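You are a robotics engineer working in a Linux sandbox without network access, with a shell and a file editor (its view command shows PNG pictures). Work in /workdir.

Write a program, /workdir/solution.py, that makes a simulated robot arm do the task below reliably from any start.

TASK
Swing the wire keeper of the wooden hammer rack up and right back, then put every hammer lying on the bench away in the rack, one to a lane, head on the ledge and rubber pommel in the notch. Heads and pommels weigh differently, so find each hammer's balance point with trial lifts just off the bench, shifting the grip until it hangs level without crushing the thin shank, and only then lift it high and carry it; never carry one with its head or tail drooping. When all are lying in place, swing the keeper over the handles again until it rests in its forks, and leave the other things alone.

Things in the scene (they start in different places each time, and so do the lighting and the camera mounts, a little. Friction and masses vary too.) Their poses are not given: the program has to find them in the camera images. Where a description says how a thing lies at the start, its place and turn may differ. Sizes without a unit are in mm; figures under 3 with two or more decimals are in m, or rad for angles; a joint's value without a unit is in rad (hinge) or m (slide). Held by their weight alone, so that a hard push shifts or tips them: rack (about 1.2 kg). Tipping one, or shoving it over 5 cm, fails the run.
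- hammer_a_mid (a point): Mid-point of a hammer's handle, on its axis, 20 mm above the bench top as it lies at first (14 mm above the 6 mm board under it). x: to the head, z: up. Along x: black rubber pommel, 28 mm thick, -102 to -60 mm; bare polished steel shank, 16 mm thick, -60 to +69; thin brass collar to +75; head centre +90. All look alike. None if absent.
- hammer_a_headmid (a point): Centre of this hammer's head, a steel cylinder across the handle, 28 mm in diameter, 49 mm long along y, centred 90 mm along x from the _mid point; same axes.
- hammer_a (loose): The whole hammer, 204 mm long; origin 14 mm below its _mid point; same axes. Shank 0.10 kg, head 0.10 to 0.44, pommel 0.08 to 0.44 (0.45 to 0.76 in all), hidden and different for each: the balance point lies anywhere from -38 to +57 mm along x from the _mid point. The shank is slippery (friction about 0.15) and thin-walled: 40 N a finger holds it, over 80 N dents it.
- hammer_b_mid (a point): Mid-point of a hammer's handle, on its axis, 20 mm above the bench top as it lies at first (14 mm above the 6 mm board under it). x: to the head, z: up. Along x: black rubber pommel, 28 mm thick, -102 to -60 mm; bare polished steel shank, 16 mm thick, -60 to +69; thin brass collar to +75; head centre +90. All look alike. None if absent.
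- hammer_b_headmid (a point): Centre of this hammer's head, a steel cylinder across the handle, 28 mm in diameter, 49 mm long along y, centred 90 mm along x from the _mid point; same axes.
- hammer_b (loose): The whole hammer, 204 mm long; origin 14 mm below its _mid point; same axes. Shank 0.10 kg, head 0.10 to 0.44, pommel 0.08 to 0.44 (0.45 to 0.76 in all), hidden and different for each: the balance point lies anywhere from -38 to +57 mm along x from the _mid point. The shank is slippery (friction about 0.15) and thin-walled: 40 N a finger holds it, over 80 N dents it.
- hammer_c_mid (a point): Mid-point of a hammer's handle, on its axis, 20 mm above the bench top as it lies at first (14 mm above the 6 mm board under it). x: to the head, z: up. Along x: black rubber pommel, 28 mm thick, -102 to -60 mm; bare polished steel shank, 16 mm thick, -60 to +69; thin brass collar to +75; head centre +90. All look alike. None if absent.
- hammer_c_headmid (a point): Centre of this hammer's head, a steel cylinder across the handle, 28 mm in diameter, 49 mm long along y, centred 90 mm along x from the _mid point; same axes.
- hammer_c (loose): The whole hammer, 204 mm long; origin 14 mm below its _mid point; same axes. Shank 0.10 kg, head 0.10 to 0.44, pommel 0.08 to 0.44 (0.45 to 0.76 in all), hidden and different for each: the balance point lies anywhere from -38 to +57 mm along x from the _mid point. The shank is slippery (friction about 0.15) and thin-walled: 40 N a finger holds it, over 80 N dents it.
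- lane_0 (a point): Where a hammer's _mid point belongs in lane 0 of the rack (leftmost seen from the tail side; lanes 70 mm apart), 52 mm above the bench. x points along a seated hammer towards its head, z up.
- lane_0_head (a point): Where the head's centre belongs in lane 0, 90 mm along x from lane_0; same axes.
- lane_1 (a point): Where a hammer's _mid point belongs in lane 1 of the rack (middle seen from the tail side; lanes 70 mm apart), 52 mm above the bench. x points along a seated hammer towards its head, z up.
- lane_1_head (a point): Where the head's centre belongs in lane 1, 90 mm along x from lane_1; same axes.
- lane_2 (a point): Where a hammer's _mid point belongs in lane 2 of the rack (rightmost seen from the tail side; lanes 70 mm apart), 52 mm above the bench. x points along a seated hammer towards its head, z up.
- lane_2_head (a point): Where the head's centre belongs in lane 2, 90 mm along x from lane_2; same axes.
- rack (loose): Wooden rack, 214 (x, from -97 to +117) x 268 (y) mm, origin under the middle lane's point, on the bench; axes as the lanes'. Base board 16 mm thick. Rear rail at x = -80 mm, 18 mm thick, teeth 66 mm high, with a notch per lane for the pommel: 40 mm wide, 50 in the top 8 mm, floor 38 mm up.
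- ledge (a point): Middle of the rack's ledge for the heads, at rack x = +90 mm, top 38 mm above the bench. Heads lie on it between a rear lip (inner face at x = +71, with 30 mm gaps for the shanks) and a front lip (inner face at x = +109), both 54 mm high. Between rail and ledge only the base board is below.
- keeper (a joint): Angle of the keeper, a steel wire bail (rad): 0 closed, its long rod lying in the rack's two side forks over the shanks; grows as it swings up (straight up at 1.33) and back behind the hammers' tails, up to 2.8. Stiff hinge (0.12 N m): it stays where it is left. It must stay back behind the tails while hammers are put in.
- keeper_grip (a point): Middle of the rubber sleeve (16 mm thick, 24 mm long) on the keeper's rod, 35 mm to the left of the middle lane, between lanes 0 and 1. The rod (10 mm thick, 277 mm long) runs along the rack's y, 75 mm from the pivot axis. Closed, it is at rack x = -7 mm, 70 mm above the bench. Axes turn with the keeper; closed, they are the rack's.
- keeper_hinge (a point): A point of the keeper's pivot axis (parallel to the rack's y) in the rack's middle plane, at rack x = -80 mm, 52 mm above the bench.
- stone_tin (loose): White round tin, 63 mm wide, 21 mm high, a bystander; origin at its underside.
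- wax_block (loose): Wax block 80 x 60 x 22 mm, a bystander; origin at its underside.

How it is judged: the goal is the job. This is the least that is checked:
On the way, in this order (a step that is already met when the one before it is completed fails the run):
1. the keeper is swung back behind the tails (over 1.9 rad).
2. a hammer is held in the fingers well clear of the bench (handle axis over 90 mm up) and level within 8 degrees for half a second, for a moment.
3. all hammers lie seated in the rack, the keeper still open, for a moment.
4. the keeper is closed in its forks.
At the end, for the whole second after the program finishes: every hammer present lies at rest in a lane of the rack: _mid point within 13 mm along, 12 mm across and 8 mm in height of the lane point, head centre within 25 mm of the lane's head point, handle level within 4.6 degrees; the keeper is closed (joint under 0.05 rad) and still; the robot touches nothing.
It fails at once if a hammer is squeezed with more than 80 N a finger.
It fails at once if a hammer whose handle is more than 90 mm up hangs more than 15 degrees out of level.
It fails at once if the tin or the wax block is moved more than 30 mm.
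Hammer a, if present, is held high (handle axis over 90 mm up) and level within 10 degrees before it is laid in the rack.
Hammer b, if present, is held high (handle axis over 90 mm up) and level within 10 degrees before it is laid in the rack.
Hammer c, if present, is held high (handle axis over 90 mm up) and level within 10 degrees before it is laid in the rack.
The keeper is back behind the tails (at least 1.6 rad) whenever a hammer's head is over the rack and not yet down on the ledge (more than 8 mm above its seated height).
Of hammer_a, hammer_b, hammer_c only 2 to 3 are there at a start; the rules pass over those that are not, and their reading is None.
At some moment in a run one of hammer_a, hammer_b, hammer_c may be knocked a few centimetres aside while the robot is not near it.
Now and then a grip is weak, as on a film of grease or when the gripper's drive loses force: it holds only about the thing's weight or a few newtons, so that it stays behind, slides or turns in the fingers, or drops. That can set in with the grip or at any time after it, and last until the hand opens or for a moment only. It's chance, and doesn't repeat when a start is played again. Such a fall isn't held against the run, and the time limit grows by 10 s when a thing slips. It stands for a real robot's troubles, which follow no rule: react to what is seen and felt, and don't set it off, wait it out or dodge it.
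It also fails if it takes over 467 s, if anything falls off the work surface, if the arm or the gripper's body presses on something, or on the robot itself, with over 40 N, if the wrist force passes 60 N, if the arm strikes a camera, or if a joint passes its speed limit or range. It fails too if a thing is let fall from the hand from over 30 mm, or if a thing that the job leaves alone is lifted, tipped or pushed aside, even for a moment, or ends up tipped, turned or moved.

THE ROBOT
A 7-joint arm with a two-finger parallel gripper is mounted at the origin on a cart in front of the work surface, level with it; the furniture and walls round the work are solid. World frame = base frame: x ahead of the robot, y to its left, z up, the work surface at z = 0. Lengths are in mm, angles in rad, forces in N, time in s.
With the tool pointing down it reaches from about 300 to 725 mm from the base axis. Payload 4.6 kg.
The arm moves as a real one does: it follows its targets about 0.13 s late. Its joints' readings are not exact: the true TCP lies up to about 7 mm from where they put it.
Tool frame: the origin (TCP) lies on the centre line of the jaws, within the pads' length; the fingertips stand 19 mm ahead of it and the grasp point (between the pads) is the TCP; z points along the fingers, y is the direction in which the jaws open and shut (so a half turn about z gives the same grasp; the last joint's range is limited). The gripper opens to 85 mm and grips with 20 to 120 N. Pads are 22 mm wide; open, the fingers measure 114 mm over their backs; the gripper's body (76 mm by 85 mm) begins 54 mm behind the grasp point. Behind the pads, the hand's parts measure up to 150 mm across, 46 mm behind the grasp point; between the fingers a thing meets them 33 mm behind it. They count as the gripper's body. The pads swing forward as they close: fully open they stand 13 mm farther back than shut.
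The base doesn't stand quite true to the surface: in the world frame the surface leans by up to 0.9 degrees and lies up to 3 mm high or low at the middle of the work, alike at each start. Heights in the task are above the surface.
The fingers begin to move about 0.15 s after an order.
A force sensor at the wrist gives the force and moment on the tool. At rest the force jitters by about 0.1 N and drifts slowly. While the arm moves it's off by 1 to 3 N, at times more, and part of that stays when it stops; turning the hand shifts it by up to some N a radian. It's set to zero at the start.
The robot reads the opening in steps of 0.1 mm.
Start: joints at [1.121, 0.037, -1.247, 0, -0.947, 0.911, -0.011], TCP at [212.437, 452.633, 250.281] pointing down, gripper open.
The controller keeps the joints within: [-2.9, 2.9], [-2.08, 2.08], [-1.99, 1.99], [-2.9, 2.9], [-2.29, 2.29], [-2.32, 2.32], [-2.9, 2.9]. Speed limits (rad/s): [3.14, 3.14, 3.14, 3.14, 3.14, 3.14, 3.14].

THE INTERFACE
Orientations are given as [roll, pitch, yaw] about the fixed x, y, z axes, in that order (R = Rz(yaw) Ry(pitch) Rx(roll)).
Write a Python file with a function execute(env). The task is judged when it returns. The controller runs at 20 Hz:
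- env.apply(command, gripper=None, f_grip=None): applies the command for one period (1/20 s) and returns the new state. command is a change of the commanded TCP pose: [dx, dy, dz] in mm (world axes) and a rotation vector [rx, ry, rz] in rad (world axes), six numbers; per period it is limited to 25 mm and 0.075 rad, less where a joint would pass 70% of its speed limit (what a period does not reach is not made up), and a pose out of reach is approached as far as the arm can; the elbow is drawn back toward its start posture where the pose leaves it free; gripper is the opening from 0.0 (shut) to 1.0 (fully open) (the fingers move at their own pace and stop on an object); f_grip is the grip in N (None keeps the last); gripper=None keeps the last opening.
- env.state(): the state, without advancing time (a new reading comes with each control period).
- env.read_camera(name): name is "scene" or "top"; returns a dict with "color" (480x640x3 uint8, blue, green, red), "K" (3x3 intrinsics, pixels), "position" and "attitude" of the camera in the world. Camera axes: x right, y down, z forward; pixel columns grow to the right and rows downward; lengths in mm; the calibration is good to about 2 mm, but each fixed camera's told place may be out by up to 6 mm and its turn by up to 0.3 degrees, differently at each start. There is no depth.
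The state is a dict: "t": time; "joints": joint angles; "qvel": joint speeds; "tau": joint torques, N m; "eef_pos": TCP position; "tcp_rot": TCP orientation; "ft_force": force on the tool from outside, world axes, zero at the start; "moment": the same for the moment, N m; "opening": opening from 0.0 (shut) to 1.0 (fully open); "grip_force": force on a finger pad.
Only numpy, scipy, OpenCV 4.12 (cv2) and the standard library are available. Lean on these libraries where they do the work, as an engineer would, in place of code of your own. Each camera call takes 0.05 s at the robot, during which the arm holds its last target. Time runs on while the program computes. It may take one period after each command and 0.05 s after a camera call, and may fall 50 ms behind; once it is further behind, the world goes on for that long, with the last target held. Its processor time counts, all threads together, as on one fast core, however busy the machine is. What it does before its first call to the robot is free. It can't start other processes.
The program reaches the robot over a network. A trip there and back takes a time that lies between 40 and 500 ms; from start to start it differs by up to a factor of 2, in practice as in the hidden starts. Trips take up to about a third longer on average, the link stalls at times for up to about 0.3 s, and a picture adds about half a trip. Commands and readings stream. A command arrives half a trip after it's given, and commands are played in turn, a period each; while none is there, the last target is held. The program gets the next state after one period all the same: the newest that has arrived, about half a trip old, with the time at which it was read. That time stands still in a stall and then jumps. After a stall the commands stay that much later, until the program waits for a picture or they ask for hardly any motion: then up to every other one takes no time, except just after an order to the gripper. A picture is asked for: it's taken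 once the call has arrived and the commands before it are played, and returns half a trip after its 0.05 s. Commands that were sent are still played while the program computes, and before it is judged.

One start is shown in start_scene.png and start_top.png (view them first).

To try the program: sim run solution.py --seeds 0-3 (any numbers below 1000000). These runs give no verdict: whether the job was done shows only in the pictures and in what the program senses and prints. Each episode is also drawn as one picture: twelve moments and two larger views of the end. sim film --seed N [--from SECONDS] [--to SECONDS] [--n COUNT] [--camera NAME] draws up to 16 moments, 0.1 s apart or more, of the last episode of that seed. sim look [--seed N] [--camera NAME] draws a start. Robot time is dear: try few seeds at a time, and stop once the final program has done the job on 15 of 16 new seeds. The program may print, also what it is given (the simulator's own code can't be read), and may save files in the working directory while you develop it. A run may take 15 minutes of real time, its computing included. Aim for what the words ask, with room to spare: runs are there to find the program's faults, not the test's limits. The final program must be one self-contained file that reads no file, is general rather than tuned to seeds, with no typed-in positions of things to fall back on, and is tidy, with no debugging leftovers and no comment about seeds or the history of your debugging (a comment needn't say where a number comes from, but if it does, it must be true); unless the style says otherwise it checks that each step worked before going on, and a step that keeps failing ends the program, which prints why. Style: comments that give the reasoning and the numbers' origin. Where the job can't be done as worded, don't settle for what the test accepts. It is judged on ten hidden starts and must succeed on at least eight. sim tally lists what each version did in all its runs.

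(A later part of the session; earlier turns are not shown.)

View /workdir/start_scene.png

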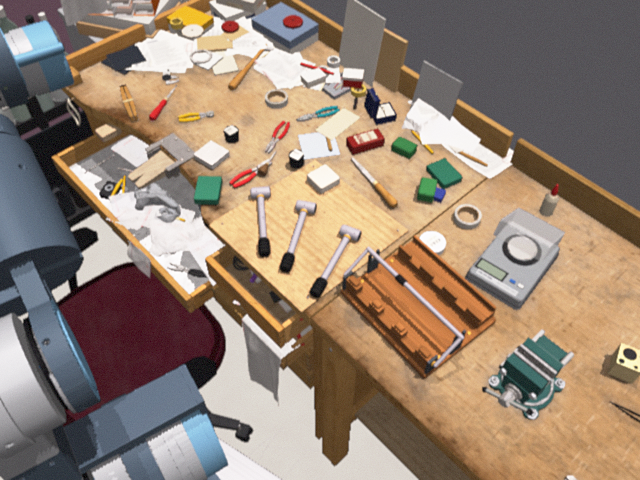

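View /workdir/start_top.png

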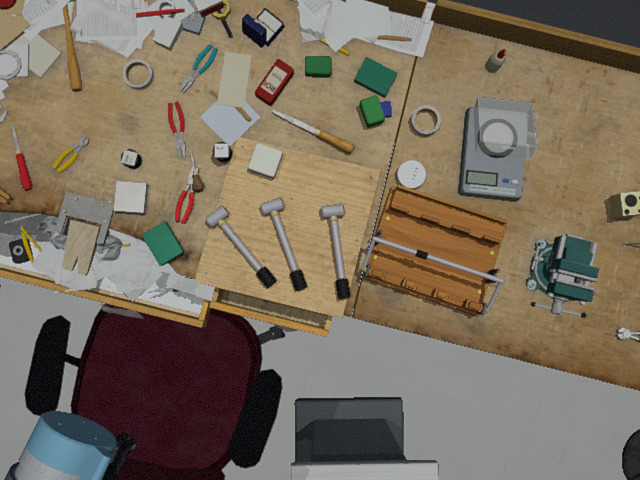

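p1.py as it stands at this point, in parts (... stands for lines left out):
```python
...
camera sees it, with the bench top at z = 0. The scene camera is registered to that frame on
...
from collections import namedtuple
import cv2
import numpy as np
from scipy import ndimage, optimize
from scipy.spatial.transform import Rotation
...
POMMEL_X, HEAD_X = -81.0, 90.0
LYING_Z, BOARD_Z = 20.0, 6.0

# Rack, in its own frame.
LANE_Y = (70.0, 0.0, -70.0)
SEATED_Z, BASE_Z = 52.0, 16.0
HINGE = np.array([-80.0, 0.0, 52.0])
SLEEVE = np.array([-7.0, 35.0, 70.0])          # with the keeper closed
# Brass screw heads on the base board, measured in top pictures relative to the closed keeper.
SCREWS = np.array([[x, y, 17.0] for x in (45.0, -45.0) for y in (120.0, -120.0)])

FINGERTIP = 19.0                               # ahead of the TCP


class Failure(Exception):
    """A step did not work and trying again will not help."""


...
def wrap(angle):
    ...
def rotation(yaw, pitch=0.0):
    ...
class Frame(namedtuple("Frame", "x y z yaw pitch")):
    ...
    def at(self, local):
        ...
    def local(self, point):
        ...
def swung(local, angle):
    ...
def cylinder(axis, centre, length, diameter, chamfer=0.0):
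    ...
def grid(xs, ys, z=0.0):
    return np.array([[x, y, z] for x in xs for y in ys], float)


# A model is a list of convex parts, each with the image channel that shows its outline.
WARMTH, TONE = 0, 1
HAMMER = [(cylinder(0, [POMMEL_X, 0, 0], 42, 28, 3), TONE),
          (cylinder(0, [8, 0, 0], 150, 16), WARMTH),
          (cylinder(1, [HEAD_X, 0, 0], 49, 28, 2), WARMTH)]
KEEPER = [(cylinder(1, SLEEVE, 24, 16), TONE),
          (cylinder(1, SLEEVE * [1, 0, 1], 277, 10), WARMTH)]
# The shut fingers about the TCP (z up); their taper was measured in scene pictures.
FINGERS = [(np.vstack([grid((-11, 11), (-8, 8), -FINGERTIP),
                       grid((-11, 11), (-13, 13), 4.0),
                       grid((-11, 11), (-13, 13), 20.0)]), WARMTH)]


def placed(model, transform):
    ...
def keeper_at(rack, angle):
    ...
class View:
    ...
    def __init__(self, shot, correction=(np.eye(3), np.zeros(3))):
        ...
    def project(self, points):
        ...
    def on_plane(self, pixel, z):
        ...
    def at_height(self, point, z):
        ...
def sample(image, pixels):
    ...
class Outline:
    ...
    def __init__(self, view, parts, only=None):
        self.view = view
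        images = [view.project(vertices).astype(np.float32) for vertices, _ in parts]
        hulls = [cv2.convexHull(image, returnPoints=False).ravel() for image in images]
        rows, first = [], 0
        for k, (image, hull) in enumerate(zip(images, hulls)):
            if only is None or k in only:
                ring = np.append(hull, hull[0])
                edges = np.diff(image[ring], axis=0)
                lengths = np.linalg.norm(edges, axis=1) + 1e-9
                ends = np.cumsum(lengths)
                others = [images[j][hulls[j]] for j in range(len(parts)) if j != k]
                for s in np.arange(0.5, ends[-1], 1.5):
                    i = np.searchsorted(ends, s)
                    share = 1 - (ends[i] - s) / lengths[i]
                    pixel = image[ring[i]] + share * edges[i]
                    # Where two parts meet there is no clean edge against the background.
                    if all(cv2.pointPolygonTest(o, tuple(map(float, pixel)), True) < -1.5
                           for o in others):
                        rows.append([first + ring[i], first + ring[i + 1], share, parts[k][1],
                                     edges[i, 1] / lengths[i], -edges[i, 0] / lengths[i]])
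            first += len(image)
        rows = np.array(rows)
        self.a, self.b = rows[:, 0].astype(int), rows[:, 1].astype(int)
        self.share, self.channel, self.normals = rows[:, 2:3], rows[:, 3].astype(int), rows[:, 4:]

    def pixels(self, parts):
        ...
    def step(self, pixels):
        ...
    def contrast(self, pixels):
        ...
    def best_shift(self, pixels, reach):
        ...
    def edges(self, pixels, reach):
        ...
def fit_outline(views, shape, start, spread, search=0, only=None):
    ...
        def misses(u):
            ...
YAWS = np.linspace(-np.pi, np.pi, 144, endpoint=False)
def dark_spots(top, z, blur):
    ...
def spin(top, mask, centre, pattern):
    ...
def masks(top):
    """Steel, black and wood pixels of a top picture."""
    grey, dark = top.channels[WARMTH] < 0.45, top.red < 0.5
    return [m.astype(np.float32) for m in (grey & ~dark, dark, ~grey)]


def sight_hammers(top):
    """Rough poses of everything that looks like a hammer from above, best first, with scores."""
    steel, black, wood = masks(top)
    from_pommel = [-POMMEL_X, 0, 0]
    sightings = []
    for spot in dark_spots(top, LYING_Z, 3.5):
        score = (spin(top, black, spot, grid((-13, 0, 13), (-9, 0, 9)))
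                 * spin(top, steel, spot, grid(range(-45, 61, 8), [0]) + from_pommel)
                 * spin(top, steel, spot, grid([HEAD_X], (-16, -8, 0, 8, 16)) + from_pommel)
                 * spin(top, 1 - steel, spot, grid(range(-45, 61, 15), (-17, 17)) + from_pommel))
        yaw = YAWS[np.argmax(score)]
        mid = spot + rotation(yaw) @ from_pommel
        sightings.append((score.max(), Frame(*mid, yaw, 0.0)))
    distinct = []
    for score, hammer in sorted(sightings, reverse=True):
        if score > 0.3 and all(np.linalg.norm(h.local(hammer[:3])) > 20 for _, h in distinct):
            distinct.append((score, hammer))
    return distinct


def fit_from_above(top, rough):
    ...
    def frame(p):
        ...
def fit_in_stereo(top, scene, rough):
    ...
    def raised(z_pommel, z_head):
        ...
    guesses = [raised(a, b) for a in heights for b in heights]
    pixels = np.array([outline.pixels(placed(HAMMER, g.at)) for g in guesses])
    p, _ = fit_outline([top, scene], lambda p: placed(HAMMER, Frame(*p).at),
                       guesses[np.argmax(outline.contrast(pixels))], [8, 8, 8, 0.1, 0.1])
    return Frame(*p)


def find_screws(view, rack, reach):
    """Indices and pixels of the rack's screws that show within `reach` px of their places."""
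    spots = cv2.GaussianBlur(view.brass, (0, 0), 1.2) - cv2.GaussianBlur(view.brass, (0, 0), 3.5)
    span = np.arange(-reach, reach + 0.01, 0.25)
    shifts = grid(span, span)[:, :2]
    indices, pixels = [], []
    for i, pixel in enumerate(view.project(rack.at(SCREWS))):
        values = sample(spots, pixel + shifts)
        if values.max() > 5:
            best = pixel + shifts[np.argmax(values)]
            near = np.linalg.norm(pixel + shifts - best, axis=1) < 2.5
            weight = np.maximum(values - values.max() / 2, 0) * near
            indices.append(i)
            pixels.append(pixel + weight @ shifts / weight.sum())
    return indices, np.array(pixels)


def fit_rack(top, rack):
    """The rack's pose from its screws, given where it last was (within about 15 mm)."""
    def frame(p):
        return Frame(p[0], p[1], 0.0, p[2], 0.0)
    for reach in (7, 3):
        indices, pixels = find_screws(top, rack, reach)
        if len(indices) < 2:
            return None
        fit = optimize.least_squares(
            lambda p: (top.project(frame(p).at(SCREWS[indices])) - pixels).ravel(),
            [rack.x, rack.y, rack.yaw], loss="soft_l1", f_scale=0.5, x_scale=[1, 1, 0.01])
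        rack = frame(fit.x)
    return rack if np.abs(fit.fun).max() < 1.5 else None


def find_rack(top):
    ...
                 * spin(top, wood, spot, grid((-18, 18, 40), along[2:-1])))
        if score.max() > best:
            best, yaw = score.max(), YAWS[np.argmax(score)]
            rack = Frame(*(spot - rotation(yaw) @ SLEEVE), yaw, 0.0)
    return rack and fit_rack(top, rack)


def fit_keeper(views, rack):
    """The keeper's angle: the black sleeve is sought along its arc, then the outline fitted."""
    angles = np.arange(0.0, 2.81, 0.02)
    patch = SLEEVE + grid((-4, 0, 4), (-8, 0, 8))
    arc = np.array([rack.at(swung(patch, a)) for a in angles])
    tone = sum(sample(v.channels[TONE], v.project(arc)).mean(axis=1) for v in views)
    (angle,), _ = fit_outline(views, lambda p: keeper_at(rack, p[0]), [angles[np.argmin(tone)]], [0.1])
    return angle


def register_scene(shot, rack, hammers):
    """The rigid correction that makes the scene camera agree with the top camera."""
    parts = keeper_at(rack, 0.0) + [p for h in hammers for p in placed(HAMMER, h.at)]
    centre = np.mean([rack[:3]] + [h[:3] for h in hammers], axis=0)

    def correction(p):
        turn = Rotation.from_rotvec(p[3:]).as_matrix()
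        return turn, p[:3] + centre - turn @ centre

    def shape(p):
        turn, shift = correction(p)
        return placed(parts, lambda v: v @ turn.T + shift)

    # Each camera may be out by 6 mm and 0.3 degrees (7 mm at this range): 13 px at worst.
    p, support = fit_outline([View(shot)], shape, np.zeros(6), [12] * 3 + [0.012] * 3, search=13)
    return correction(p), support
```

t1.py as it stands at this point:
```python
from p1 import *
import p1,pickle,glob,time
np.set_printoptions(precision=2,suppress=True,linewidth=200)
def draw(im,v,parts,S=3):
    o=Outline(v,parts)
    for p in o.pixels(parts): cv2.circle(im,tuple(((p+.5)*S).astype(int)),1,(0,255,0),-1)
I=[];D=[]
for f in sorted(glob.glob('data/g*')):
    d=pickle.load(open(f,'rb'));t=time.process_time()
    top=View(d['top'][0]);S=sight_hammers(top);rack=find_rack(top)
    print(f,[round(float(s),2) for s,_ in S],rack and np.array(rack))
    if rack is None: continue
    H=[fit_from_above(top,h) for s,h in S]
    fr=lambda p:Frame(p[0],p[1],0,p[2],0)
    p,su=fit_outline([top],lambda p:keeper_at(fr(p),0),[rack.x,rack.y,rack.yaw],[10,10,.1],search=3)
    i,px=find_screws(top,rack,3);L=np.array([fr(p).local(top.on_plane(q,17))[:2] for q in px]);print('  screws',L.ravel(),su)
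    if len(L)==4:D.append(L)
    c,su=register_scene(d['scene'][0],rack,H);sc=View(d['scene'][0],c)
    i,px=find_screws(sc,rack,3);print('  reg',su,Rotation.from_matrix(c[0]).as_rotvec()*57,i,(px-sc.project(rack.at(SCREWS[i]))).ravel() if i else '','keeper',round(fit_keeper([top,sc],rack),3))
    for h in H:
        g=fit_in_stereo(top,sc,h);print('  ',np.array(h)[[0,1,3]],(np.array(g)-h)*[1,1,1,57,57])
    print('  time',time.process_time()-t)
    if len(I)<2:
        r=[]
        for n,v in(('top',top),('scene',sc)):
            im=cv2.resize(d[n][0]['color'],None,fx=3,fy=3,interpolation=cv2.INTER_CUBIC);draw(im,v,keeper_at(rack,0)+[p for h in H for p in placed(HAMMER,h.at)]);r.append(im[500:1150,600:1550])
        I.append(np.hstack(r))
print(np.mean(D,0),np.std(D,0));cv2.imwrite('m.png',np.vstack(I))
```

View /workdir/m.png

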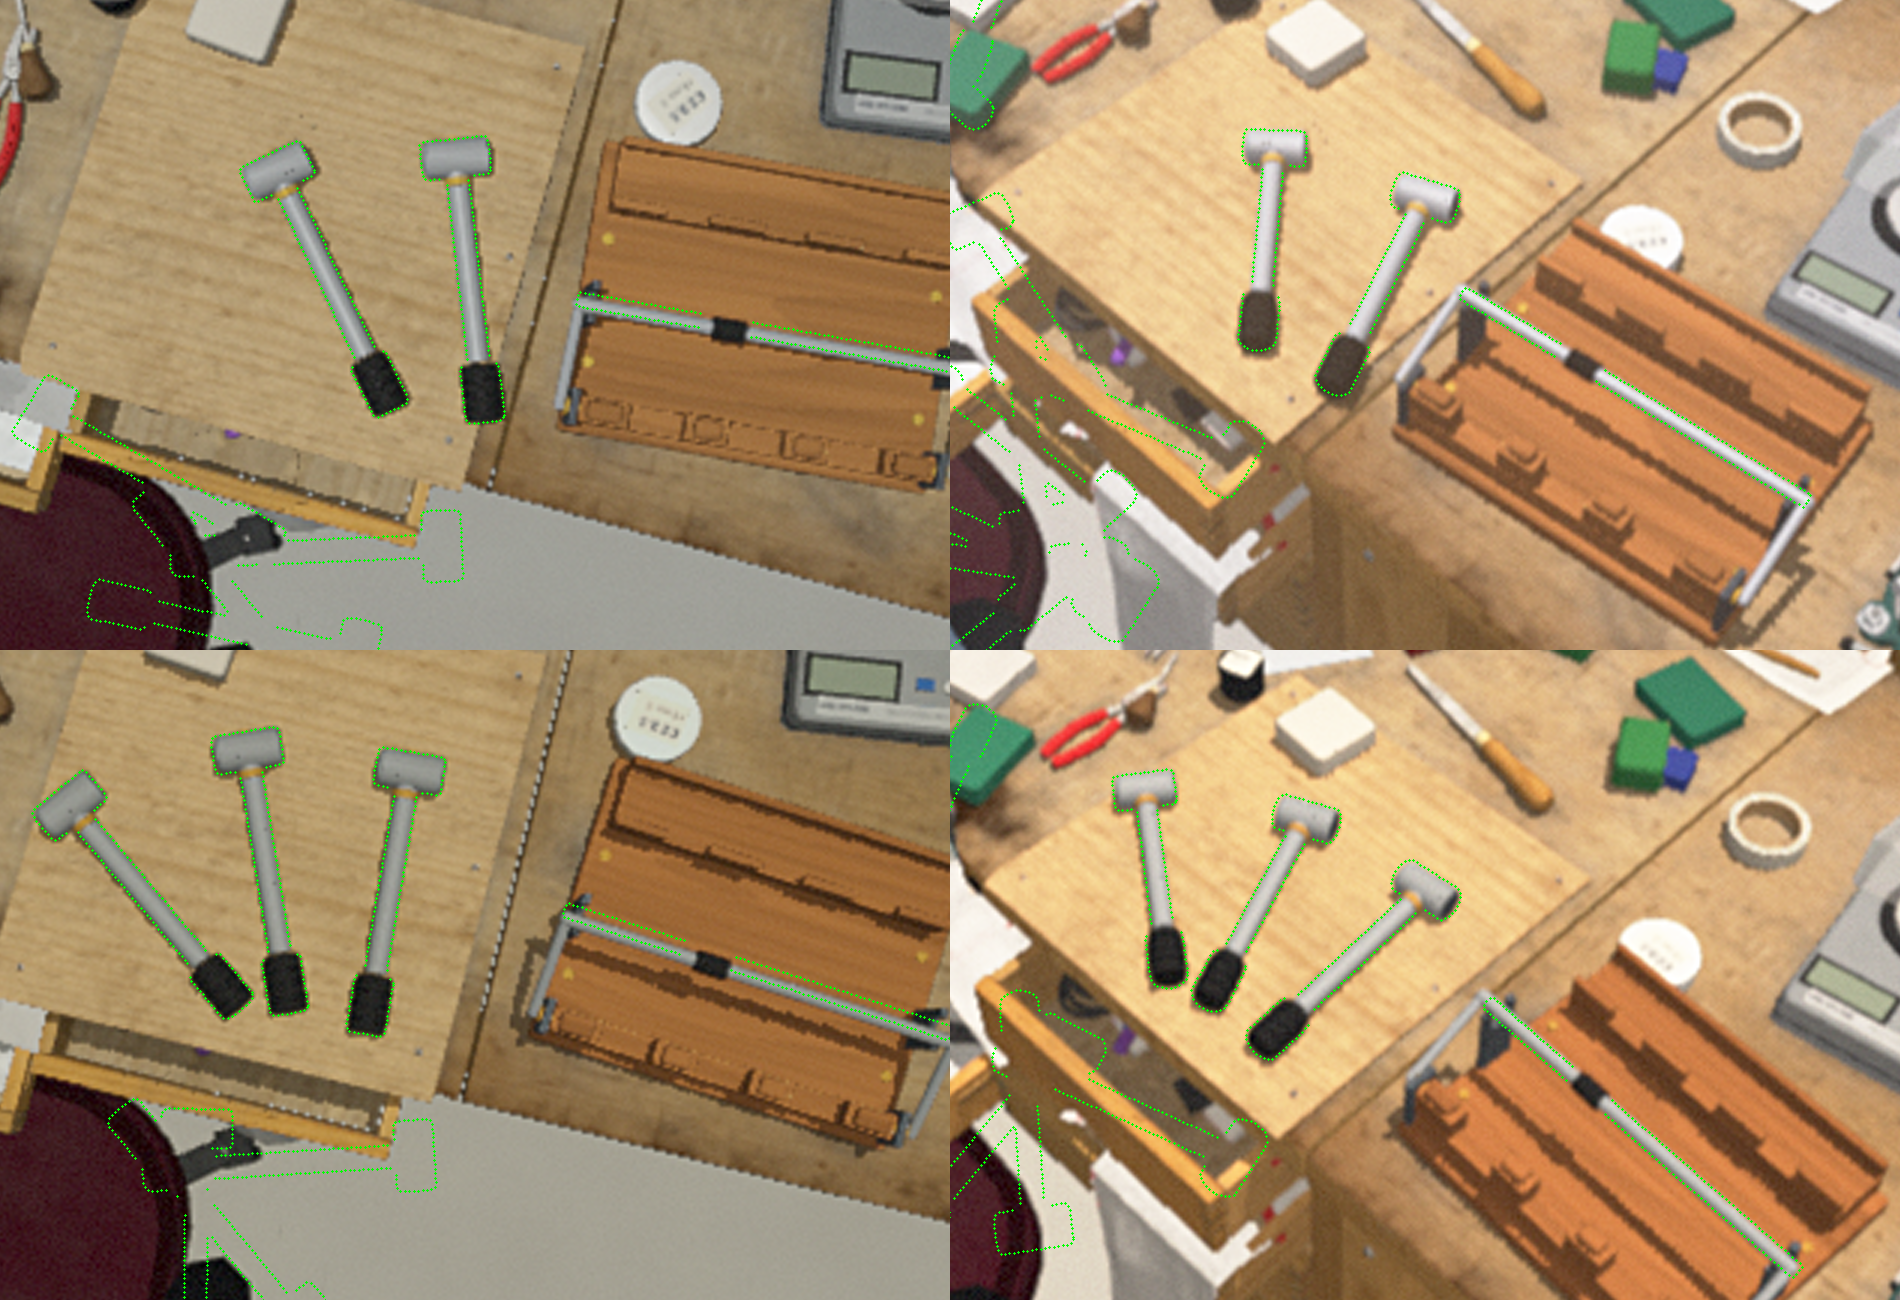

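```bash
cd /workdir; python3 - <<'E'
s=open('p1.py').read()
s=s.replace('''# Brass screw heads on the base board, measured in top pictures relative to the closed keeper.
SCREWS = np.array([[x, y, 17.0] for x in (45.0, -45.0) for y in (120.0, -120.0)])
''','''# Brass screw heads on the base board, as measured in top pictures. They vary by about 6 mm
# from rack to rack, so these only say where to look for them.
SCREWS = np.array([[x, y, 17.0] for x in (50.0, -40.0) for y in (120.0, -120.0)])
''')
s=s.replace("(grey & ~dark, dark, ~grey)","(grey & ~dark, dark, ~grey & (top.red > 0.3))")
s=s.replace('''                 * spin(top, 1 - steel, spot, grid(range(-45, 61, 15), (-17, 17)) + from_pommel))''','''                 * spin(top, wood, spot, grid(range(-45, 61, 8), [-16]) + from_pommel)
                 * spin(top, wood, spot, grid(range(-45, 61, 8), [16]) + from_pommel))''')
s=s.replace('''def find_screws(view, rack, reach):
    """Indices and pixels of the rack's screws that show within `reach` px of their places."""''','''def find_screws(view, places, reach):
    """Indices and pixels of the brass screws that show within `reach` px of their places."""''').replace("enumerate(view.project(rack.at(SCREWS)))","enumerate(view.project(places))")
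a=s.index('def fit_rack');b=s.index('def fit_keeper')
s=s[:a]+'''def rack_frame(p):
    return Frame(p[0], p[1], 0.0, p[2], 0.0)


def find_rack(top):
    """The rack's pose from its closed keeper: a black sleeve on a steel rod, over wood."""
    steel, _, wood = masks(top)
    along = np.r_[-160:-20:10, 25:100:10]      # the rod, measured from the sleeve
    best, rough = 0.5, None
    for spot in dark_spots(top, SLEEVE[2], 2.0):
        score = (spin(top, steel, spot, grid([0], along))
                 * spin(top, wood, spot, grid((-18, 18, 40), along[2:-1])))
        if score.max() > best:
            best, yaw = score.max(), YAWS[np.argmax(score)]
            rough = [*(spot - rotation(yaw) @ SLEEVE)[:2], yaw]
    if rough is None:
        return None
    p, support = fit_outline([top], lambda p: keeper_at(rack_frame(p), 0.0), rough,
                             [10, 10, 0.1], search=3)
    return rack_frame(p) if support > 0.6 else None


def follow_rack(top, rack, screws):
    """The rack's pose from its screws, if it is within about 15 mm of where it last was."""
    for reach in (8, 3):
        indices, pixels = find_screws(top, rack.at(screws), reach)
        if len(indices) < 2:
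            return None
        fit = optimize.least_squares(
            lambda p: (top.project(rack_frame(p).at(screws[indices])) - pixels).ravel(),
            [rack.x, rack.y, rack.yaw], loss="soft_l1", f_scale=0.5, x_scale=[1, 1, 0.01])
        rack = rack_frame(fit.x)
    return rack if np.abs(fit.fun).max() < 1.5 else None


'''+s[b:]
# the sleeve is thicker than the rod: keep its outline
s=s.replace('''KEEPER = [(cylinder(1, SLEEVE, 24, 16), TONE),
          (cylinder(1, SLEEVE * [1, 0, 1], 277, 10), WARMTH)]''','''KEEPER = [(cylinder(1, SLEEVE, 24, 16), TONE),
          (cylinder(1, SLEEVE * [1, 0, 1], 277, 10), WARMTH)]''')
s=s.replace('''                others = [images[j][hulls[j]] for j in range(len(parts)) if j != k]
''','''                # Black shows against steel too, but steel against steel or black does not.
                others = [images[j][hulls[j]] for j in range(len(parts))
                          if j != k and parts[k][1] == WARMTH]
''').replace("                    # Where two parts meet there is no clean edge against the background.\n","")
open('p1.py','w').write(s)
s=open('t1.py').read()
s=s.replace("for s,h in S]\n    fr","for s,h in S if s>.6]\n    fr").replace("find_screws(top,rack,3)","find_screws(top,rack.at(SCREWS),6)").replace("find_screws(sc,rack,3)","find_screws(sc,rack.at(np.c_[L,[17]*4]),3)").replace("rack.at(SCREWS[i])","rack.at(np.c_[L,[17]*4][i])")
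s=s.replace("for p in placed(HAMMER,h.at)])","for p in placed(HAMMER,h.at)]+[(rack.at(np.vstack([grid((-97,117),(-134,134),z) for z in (0,16)])),1)])").replace("600:1550","700:1650")
open('t1.py','w').write(s)
E
OMP_NUM_THREADS=1 python3 t1.py
```

View /workdir/m.png

```text
data/g0_498377.pkl [1.0, 1.0, 0.34] [ 580.24 -176.2     0.     -0.17    0.  ]
  screws [  48.34  124.17   48.16 -115.19  -41.7   124.05  -41.59 -115.16] 0.8429319371727748
  reg 0.8165548098434005 [1.4  2.73 0.58] [0, 2, 3] [-0.29  0.47 -0.74  1.37 -1.92  2.14] keeper 0.002
   [617.93  38.62   0.11] [-0.46  0.08 -2.63 -0.08 -2.81]
   [616.62 138.46   0.45] [ 0.08  0.17 -4.43 -0.17 -2.42]
  time 0.5701417280000001
data/g1_498194.pkl [1.0, 1.0, 1.0] [ 547.58 -177.81    0.     -0.33    0.  ]
  screws [  50.11  123.28   50.28 -114.67  -39.49  122.99  -39.26 -114.77] 0.8736842105263158
  reg 0.8566610455311973 [-0.15  0.7   0.52] [0, 1, 2] [-1.69  0.9  -2.69  1.94 -1.72  0.86] keeper 0.009
   [626.99 166.37   0.14] [-0.2   0.09 -0.34  0.01 -0.32]
   [608.81 251.35   0.68] [ 0.05 -0.09 -0.02 -0.2  -0.29]
   [610.29  79.19  -0.19] [-0.51  0.23 -0.77  0.04 -0.36]
  time 0.6946651930000001
data/g2_499499.pkl [1.0, 1.0, 0.32] [ 536.19 -178.73    0.     -0.41    0.  ]
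  screws [  52.78  123.54   52.87 -116.3   -37.07  123.7   -37.05 -116.25] 0.9052631578947369
  reg 0.7828054298642534 [-1.89 -0.42  0.26] [0, 1, 2, 3] [-1.77  2.48 -2.85  2.83 -1.51  2.23 -2.77  2.49] keeper 0.007
   [617.56 239.48   0.57] [ 0.01  0.03 -0.39 -0.06 -0.45]
   [591.05 130.35   0.39] [-0.07  0.26 -3.36 -0.01 -0.08]
  time 0.5698856649999999
data/g3_484203.pkl [1.0, 1.0, 0.33] [ 588.   -178.48    0.     -0.16    0.  ]
  screws [  53.63  124.37   53.58 -114.83  -36.45  124.7   -36.57 -114.86] 0.8829787234042553
  reg 0.7557077625570776 [1.27 6.17 0.65] [0, 2] [-1.11 -0.43 -1.46  2.04] keeper 0.003
   [600.22 228.65   0.71] [ 0.35  0.17 -8.09 -0.15 -4.37]
   [590.65 103.9    0.28] [-0.37  0.17 -6.89 -0.13 -5.53]
  time 0.6020762909999999
data/g4_500415.pkl [1.0, 1.0] [ 565.1  -174.68    0.     -0.42    0.  ]
  screws [  47.41  120.34   47.16 -117.82  -42.17  120.56  -42.28 -117.49] 0.8601036269430051
  reg 0.918918918918919 [-1.3  -0.9   0.42] [0, 1, 2, 3] [-1.4   1.55 -2.22  1.92 -1.02  0.99 -1.93  1.26] keeper 0.006
   [605.49 248.59   0.74] [-0.02  0.04  0.14 -0.03 -0.3 ]
   [596.15 178.77   0.38] [ 0.21  0.2  -1.41  0.1   0.59]
  time 0.6304743140000002
data/g5_474561.pkl [1.0, 1.0, 1.0] [ 533.12 -185.36    0.     -0.3     0.  ]
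  screws [  50.6   122.72   50.14 -115.6   -39.23  122.72  -39.07 -115.41] 0.8770053475935828
  reg 0.8160136286201022 [0.16 1.35 1.01] [0, 1, 2, 3] [-1.51  1.03 -2.23  1.95 -1.67  1.35 -2.37  1.92] keeper 0.008
   [632.9  160.82   0.23] [-0.2   0.09 -0.89 -0.04 -0.72]
   [623.23 250.76   0.68] [ 0.07 -0.03 -0.88 -0.23 -0.94]
   [597.78  81.34   0.02] [-0.66  0.19 -1.24  0.01 -0.5 ]
  time 0.7324179899999996
data/g6_482333.pkl [0.98, 0.97] [ 540.07 -171.16    0.     -0.16    0.  ]
  screws [  47.17  120.8    46.96 -118.58  -42.86  121.29  -42.78 -118.66] 0.9259259259259259
  reg 0.9044444444444445 [0.19 0.41 0.28] [0, 1, 2, 3] [-0.59  0.57 -0.27  0.8  -0.37  0.9  -1.32  1.01] keeper 0.003
   [643.01  66.02   0.25] [-0.25  0.05 -1.15  0.   -1.29]
   [602.54 227.59   0.64] [ 0.01  0.04 -1.47 -0.13 -1.13]
  time 0.5579222689999996
data/g7_473507.pkl [1.0, 1.0] [ 577.52 -180.07    0.     -0.21    0.  ]
  screws [  55.2   124.52   55.09 -114.91  -34.73  124.51  -35.03 -114.54] 0.9095744680851063
  reg 0.6217948717948718 [-2.64 -5.4  -0.83] []  keeper 0.001
   [617.33 257.05   0.61] [-0.54 -0.12 -2.58 -0.19 -5.02]
   [594.91 110.2    0.13] [-0.1   0.03 -0.3  -0.09  0.18]
  time 0.5648233400000002
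data/g8_499544.pkl [1.0, 1.0] [ 538.19 -191.9     0.     -0.19    0.  ]
  screws [  54.67  124.72   54.39 -114.26  -35.64  124.6   -35.32 -113.83] 0.9312169312169312
  reg 0.7345132743362832 [2.13 5.65 0.61] [0, 1, 2] [-1.64  0.32 -1.96  0.48 -2.15  2.21] keeper 0.001
   [603.98 169.4    0.47] [ 0.27  0.45 -8.04 -0.26 -4.04]
   [598.27  65.16   0.04] [-0.32  0.08 -2.81  0.18 -3.15]
  time 0.5987688059999998
data/g9_472188.pkl [1.0, 1.0] [ 544.48 -178.1     0.     -0.31    0.  ]
  screws [  53.52  124.01   53.53 -115.1   -36.83  123.97  -36.79 -115.2 ] 0.9105263157894737
  reg 0.7414965986394558 [0.68 3.23 0.55] [0, 1, 2, 3] [-1.17  1.05 -2.28  2.02 -1.31  2.01 -2.2   2.26] keeper 0.003
   [619.93 137.64   0.32] [-0.32  0.19 -4.16 -0.07 -3.18]
   [614.95 247.64   0.61] [ 0.21  0.31 -5.2  -0.18 -2.89]
  time 0.5418084839999997
[[  51.34  123.25]
 [  51.22 -115.73]
 [ -38.62  123.31]
 [ -38.57 -115.62]] [[2.86 1.46]
 [2.91 1.35]
 [2.75 1.35]
 [2.72 1.39]]
```

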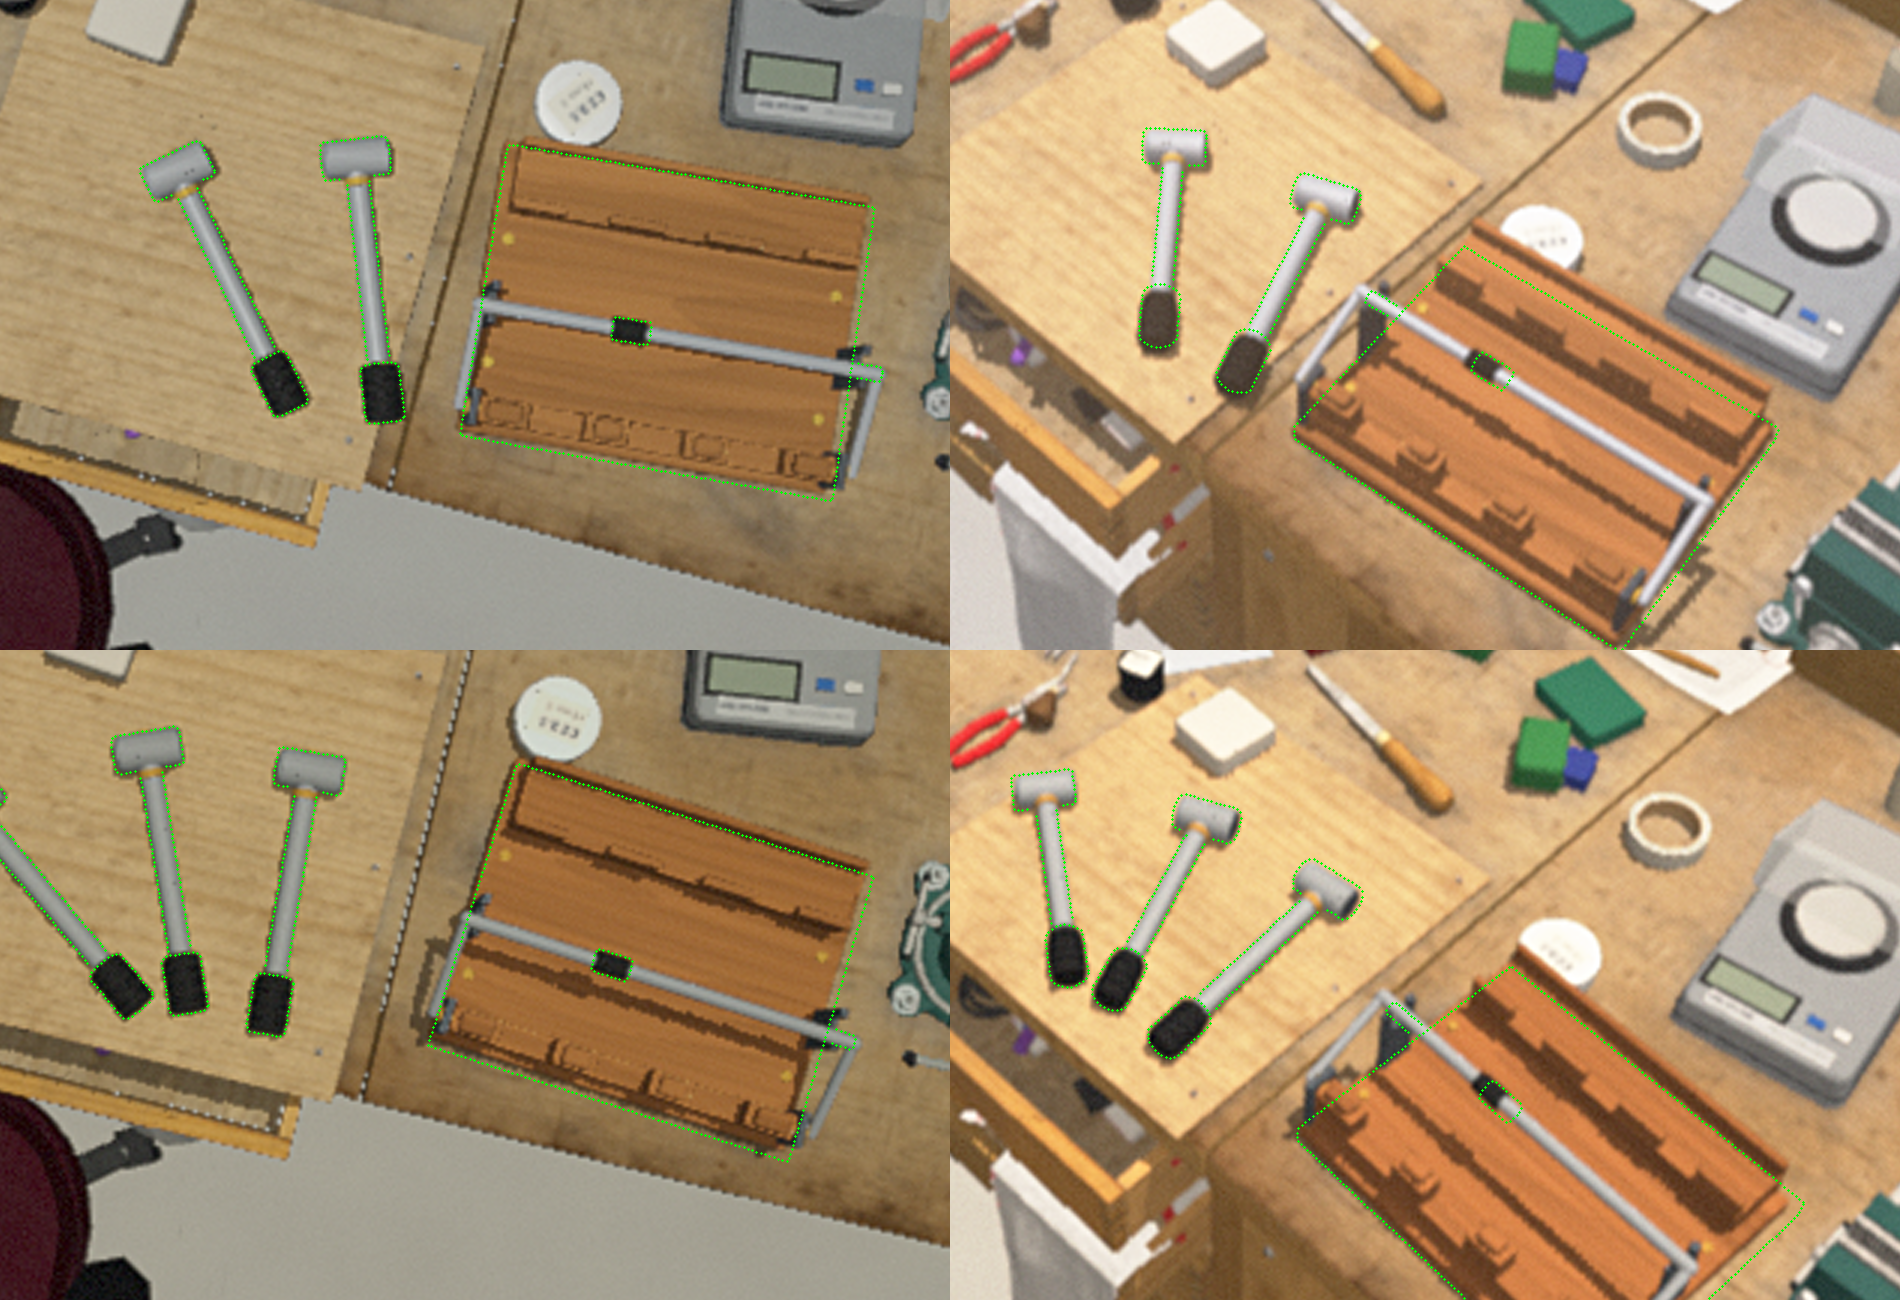

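```bash
cd /workdir; python3 - <<'E'
s=open('p1.py').read()
a=s.index('# Brass screw');b=s.index('FINGERTIP =')
s=s[:a]+'''# Brass screw heads on the base board, measured in the pictures.
SCREWS = np.array([[x, y, 17.0] for x in (45.0, -45.0) for y in (120.0, -120.0)])

'''+s[b:]
a=s.index('def find_screws');b=s.index('def fit_keeper')
s=s[:a]+'''def fit_rack(top, rough):
    """The rack's pose from its four screws, if it is within about 30 mm of `rough`."""
    def frame(p):
        return Frame(p[0], p[1], 0.0, p[2], 0.0)

    spots = cv2.GaussianBlur(top.brass, (0, 0), 1.2) - cv2.GaussianBlur(top.brass, (0, 0), 3.5)
    # First the pattern as a whole, so that other brass (the hammers' collars) cannot mislead.
    shifts = grid(range(-15, 16), range(-15, 16))[:, None, :2]
    patterns = np.vstack([top.project(rough._replace(yaw=rough.yaw + turn).at(SCREWS)) + shifts
                          for turn in np.arange(-0.12, 0.121, 0.02)])
    pattern = patterns[np.argmax(np.minimum(sample(spots, patterns), 10).sum(axis=1))]
    near = grid(np.arange(-3, 3.1, 0.25), np.arange(-3, 3.1, 0.25))[:, :2]
    values = sample(spots, pattern[:, None] + near)
    peak = values.max(axis=1, keepdims=True)
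    seen = peak[:, 0] > 4                      # measured: a screw gives 6 or more, wood under 3
    if seen.sum() < 3:
        return None
    weight = np.maximum(values - peak / 2, 0)[seen]
    pixels = pattern[seen] + weight @ near / weight.sum(axis=1, keepdims=True)
    fit = optimize.least_squares(lambda p: (top.project(frame(p).at(SCREWS[seen])) - pixels).ravel(),
                                 [rough.x, rough.y, rough.yaw], x_scale=[1, 1, 0.01])
    print('   peaks',peak.ravel(),np.abs(fit.fun).max())
    return frame(fit.x) if np.abs(fit.fun).max() < 1.5 else None


def find_rack(top):
    """Find the rack by its keeper, which starts nearly closed: a black sleeve on a steel rod."""
    steel, _, wood = masks(top)
    along = np.r_[-160:-20:10, 25:100:10]      # the rod, measured from the sleeve
    best, rough = 0.5, None
    for spot in dark_spots(top, SLEEVE[2], 2.0):
        score = (spin(top, steel, spot, grid([0], along))
                 * spin(top, wood, spot, grid((-18, 18, 40), along[2:-1])))
        if score.max() > best:
            best, yaw = score.max(), YAWS[np.argmax(score)]
            rough = Frame(*(spot - rotation(yaw) @ SLEEVE), yaw, 0.0)
    return rough and fit_rack(top, rough)


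'''+s[b:]
s=s.replace("def register_scene(shot, rack, hammers)","def register_scene(shot, rack, keeper, hammers)").replace("parts = keeper_at(rack, 0.0) +","parts = keeper_at(rack, keeper) +")
open('p1.py','w').write(s)
E
cat > t1.py <<'E'
from p1 import *
import p1,pickle,glob,time
np.set_printoptions(precision=2,suppress=True,linewidth=200)
def draw(im,v,parts,S=3):
    o=Outline(v,parts)
    for p in o.pixels(parts): cv2.circle(im,tuple(((p+.5)*S).astype(int)),1,(0,255,0),-1)
I=[];D=[]
for f in sorted(glob.glob('data/g*')):
    d=pickle.load(open(f,'rb'));t=time.process_time()
    top=View(d['top'][0]);S=sight_hammers(top);rack=find_rack(top)
    H=[fit_from_above(top,h) for s,h in S if s>.6];q=fit_keeper([top],rack)
    c,su=register_scene(d['scene'][0],rack,q,H);sc=View(d['scene'][0],c)
    print(f,'reg',round(su,2),Rotation.from_matrix(c[0]).as_rotvec()*57,'keeper',round(q,3),round(fit_keeper([sc],rack),3),np.array(rack))
    r=fit_rack(sc,rack);print('   scene rack',r and rack.local(r[:3]),r and r.yaw-rack.yaw)
    for h in H:
        g=fit_in_stereo(top,sc,h);print('  ',np.array(h)[[0,1,3]],(np.array(g)-h)*[1,1,1,57,57])
    if len(I)<2:
        r=[]
        for n,v in(('top',top),('scene',sc)):
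            im=cv2.resize(d[n][0]['color'],None,fx=3,fy=3,interpolation=cv2.INTER_CUBIC);draw(im,v,keeper_at(rack,q)+[p for h in H for p in placed(HAMMER,h.at)]+[(rack.at(np.vstack([grid((-97,117),(-134,134),z) for z in (0,16)])),1)]);r.append(im[500:1150,700:1650])
        I.append(np.hstack(r))
cv2.imwrite('m.png',np.vstack(I))
E
OMP_NUM_THREADS=1 python3 t1.py
```

View /workdir/m.png

```text
   peaks [15.03 13.16 14.02 13.23] 0.19103463917127783
data/g0_498377.pkl reg 0.92 [ 0.53 -0.4   0.17] keeper 0.183 0.185 [ 584.27 -172.36    0.     -0.17    0.  ]
   peaks [12.14  4.82 11.65  5.18] 0.20789435425444935
   scene rack [-1.01 -0.74  0.  ] -0.010474895845032417
   [617.93  38.62   0.11] [-0.05 -0.01 -0.31  0.02 -0.38]
   [616.62 138.46   0.45] [ 0.01 -0.02 -0.01 -0.01 -0.14]
   peaks [11.23 10.41 11.22 11.07] 0.5519120844913346
data/g1_498194.pkl reg 0.92 [ 0.67 -0.42  0.24] keeper 0.263 0.266 [ 554.08 -175.58    0.     -0.33    0.  ]
   peaks [ 8.7  11.27 11.02  5.29] 0.6007350458652354
   scene rack [-0.64  0.42  0.  ] -0.007441327173688672
   [626.99 166.37   0.14] [0.04 0.   0.01 0.04 0.04]
   [608.81 251.35   0.68] [ 0.1   0.1  -0.33 -0.08  0.43]
   [610.29  79.19  -0.19] [ 0.03 -0.01  0.15  0.07 -0.12]
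   peaks [12.7  11.64 14.   12.07] 0.06721033566429924
data/g2_499499.pkl reg 0.91 [ 0.48 -0.14  0.18] keeper 0.339 0.339 [ 544.89 -178.56    0.     -0.41    0.  ]
   peaks [10.78 13.57 11.47  8.88] 0.3574109310245035
   scene rack [0.05 1.36 0.  ] -0.0020878835964528997
   [617.56 239.48   0.57] [ 0.07  0.   -0.24 -0.05 -0.04]
   [591.05 130.35   0.39] [-0.04  0.02  0.2   0.06 -0.09]
   peaks [12.08 11.89 12.62 11.16] 0.205964476386157
data/g3_484203.pkl reg 0.93 [ 0.25 -0.85  0.17] keeper 0.36 0.296 [ 597.2  -175.03    0.     -0.16    0.  ]
   peaks [12.07  2.94 11.31  4.64] 0.1961277627895015
   scene rack [-0.84 -1.24  0.  ] -0.0060878977278973345
   [600.22 228.65   0.71] [-0.04 -0.05  0.09 -0.03 -0.42]
   [590.65 103.9    0.28] [-0.06  0.01 -0.44  0.04 -0.22]
   peaks [22.22 19.41 23.66 21.28] 0.4170251390989961
data/g4_500415.pkl reg 0.94 [-0.18 -0.79  0.55] keeper 0.166 0.161 [ 568.64 -172.99    0.     -0.42    0.  ]
   peaks [15.71 20.86 17.76 14.59] 0.30484232799619804
   scene rack [-0.67 -2.95  0.  ] -0.002811865949970571
   [605.49 248.59   0.74] [-0.03  0.04  0.28 -0.07 -0.32]
   [596.15 178.77   0.38] [ 0.19  0.08 -0.65  0.04  0.21]
   peaks [26.41 26.4  27.65 27.19] 0.4191228641774387
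data/g5_474561.pkl reg 0.94 [ 0.62 -0.22  0.67] keeper 0.268 0.295 [ 539.51 -183.57    0.     -0.3     0.  ]
   peaks [28.34 28.21 26.89 17.43] 0.3324333301600291
   scene rack [ 0.52 -0.35  0.  ] 0.0029234716804559246
   [632.9  160.82   0.23] [0.12 0.01 0.06 0.03 0.15]
   [623.23 250.76   0.68] [ 0.06  0.03  0.11 -0.09  0.12]
   [597.78  81.34   0.02] [ 0.03  0.02 -0.11  0.04 -0.05]
   peaks [17.13 13.32 16.63 13.36] 0.1745890994407091
data/g6_482333.pkl reg 0.94 [ 0.43 -0.73  0.22] keeper 0.121 0.121 [ 542.36 -170.31    0.     -0.16    0.  ]
   peaks [12.86 11.25 14.49 11.05] 0.47828731324943874
   scene rack [0.45 0.49 0.  ] 0.0009745088467765228
   [643.01  66.02   0.25] [-0.12  0.01  0.09  0.02 -0.32]
   [602.54 227.59   0.64] [-0.02 -0.08  0.22 -0.09 -0.16]
   peaks [20.55 17.68 22.19 17.43] 0.24096128390277727
data/g7_473507.pkl reg 0.93 [-0.02 -0.66  0.14] keeper 0.411 0.408 [ 589.52 -172.26    0.     -0.21    0.  ]
   peaks [ 9.76  7.04 12.1   3.88] 0.3721368209535285
   scene rack [-0.56  0.33  0.  ] -0.007098930075891324
   [617.33 257.05   0.61] [ 0.03 -0.07 -0.09 -0.06 -0.35]
   [594.91 110.2    0.13] [-0.11  0.05  0.04  0.06 -0.07]
   peaks [23.7  16.9  23.95 18.57] 0.37958905151799627
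data/g8_499544.pkl reg 0.91 [ 0.73 -0.15  0.08] keeper 0.363 0.367 [ 548.56 -188.48    0.     -0.19    0.  ]
   peaks [16.62  5.53 18.64  6.33] 0.6794060394258281
   scene rack [0.26 0.45 0.  ] -0.003466150259522488
   [603.98 169.4    0.47] [ 0.06 -0.01  0.03 -0.06  0.11]
   [598.27  65.16   0.04] [ 0.    0.02  0.02  0.06 -0.11]
   peaks [18.11 14.22 17.62 13.54] 0.2135966225441166
data/g9_472188.pkl reg 0.92 [ 0.67 -0.36  0.31] keeper 0.358 0.354 [ 553.79 -176.43    0.     -0.31    0.  ]
   peaks [15.51 17.74 15.08  5.5 ] 0.44014627147953433
   scene rack [0.66 0.95 0.  ] 0.002501785550759139
   [619.93 137.64   0.32] [-0.1   0.01  0.3   0.03 -0.13]
   [614.95 247.64   0.61] [ 0.01 -0.1   0.11 -0.06 -0.18]
```

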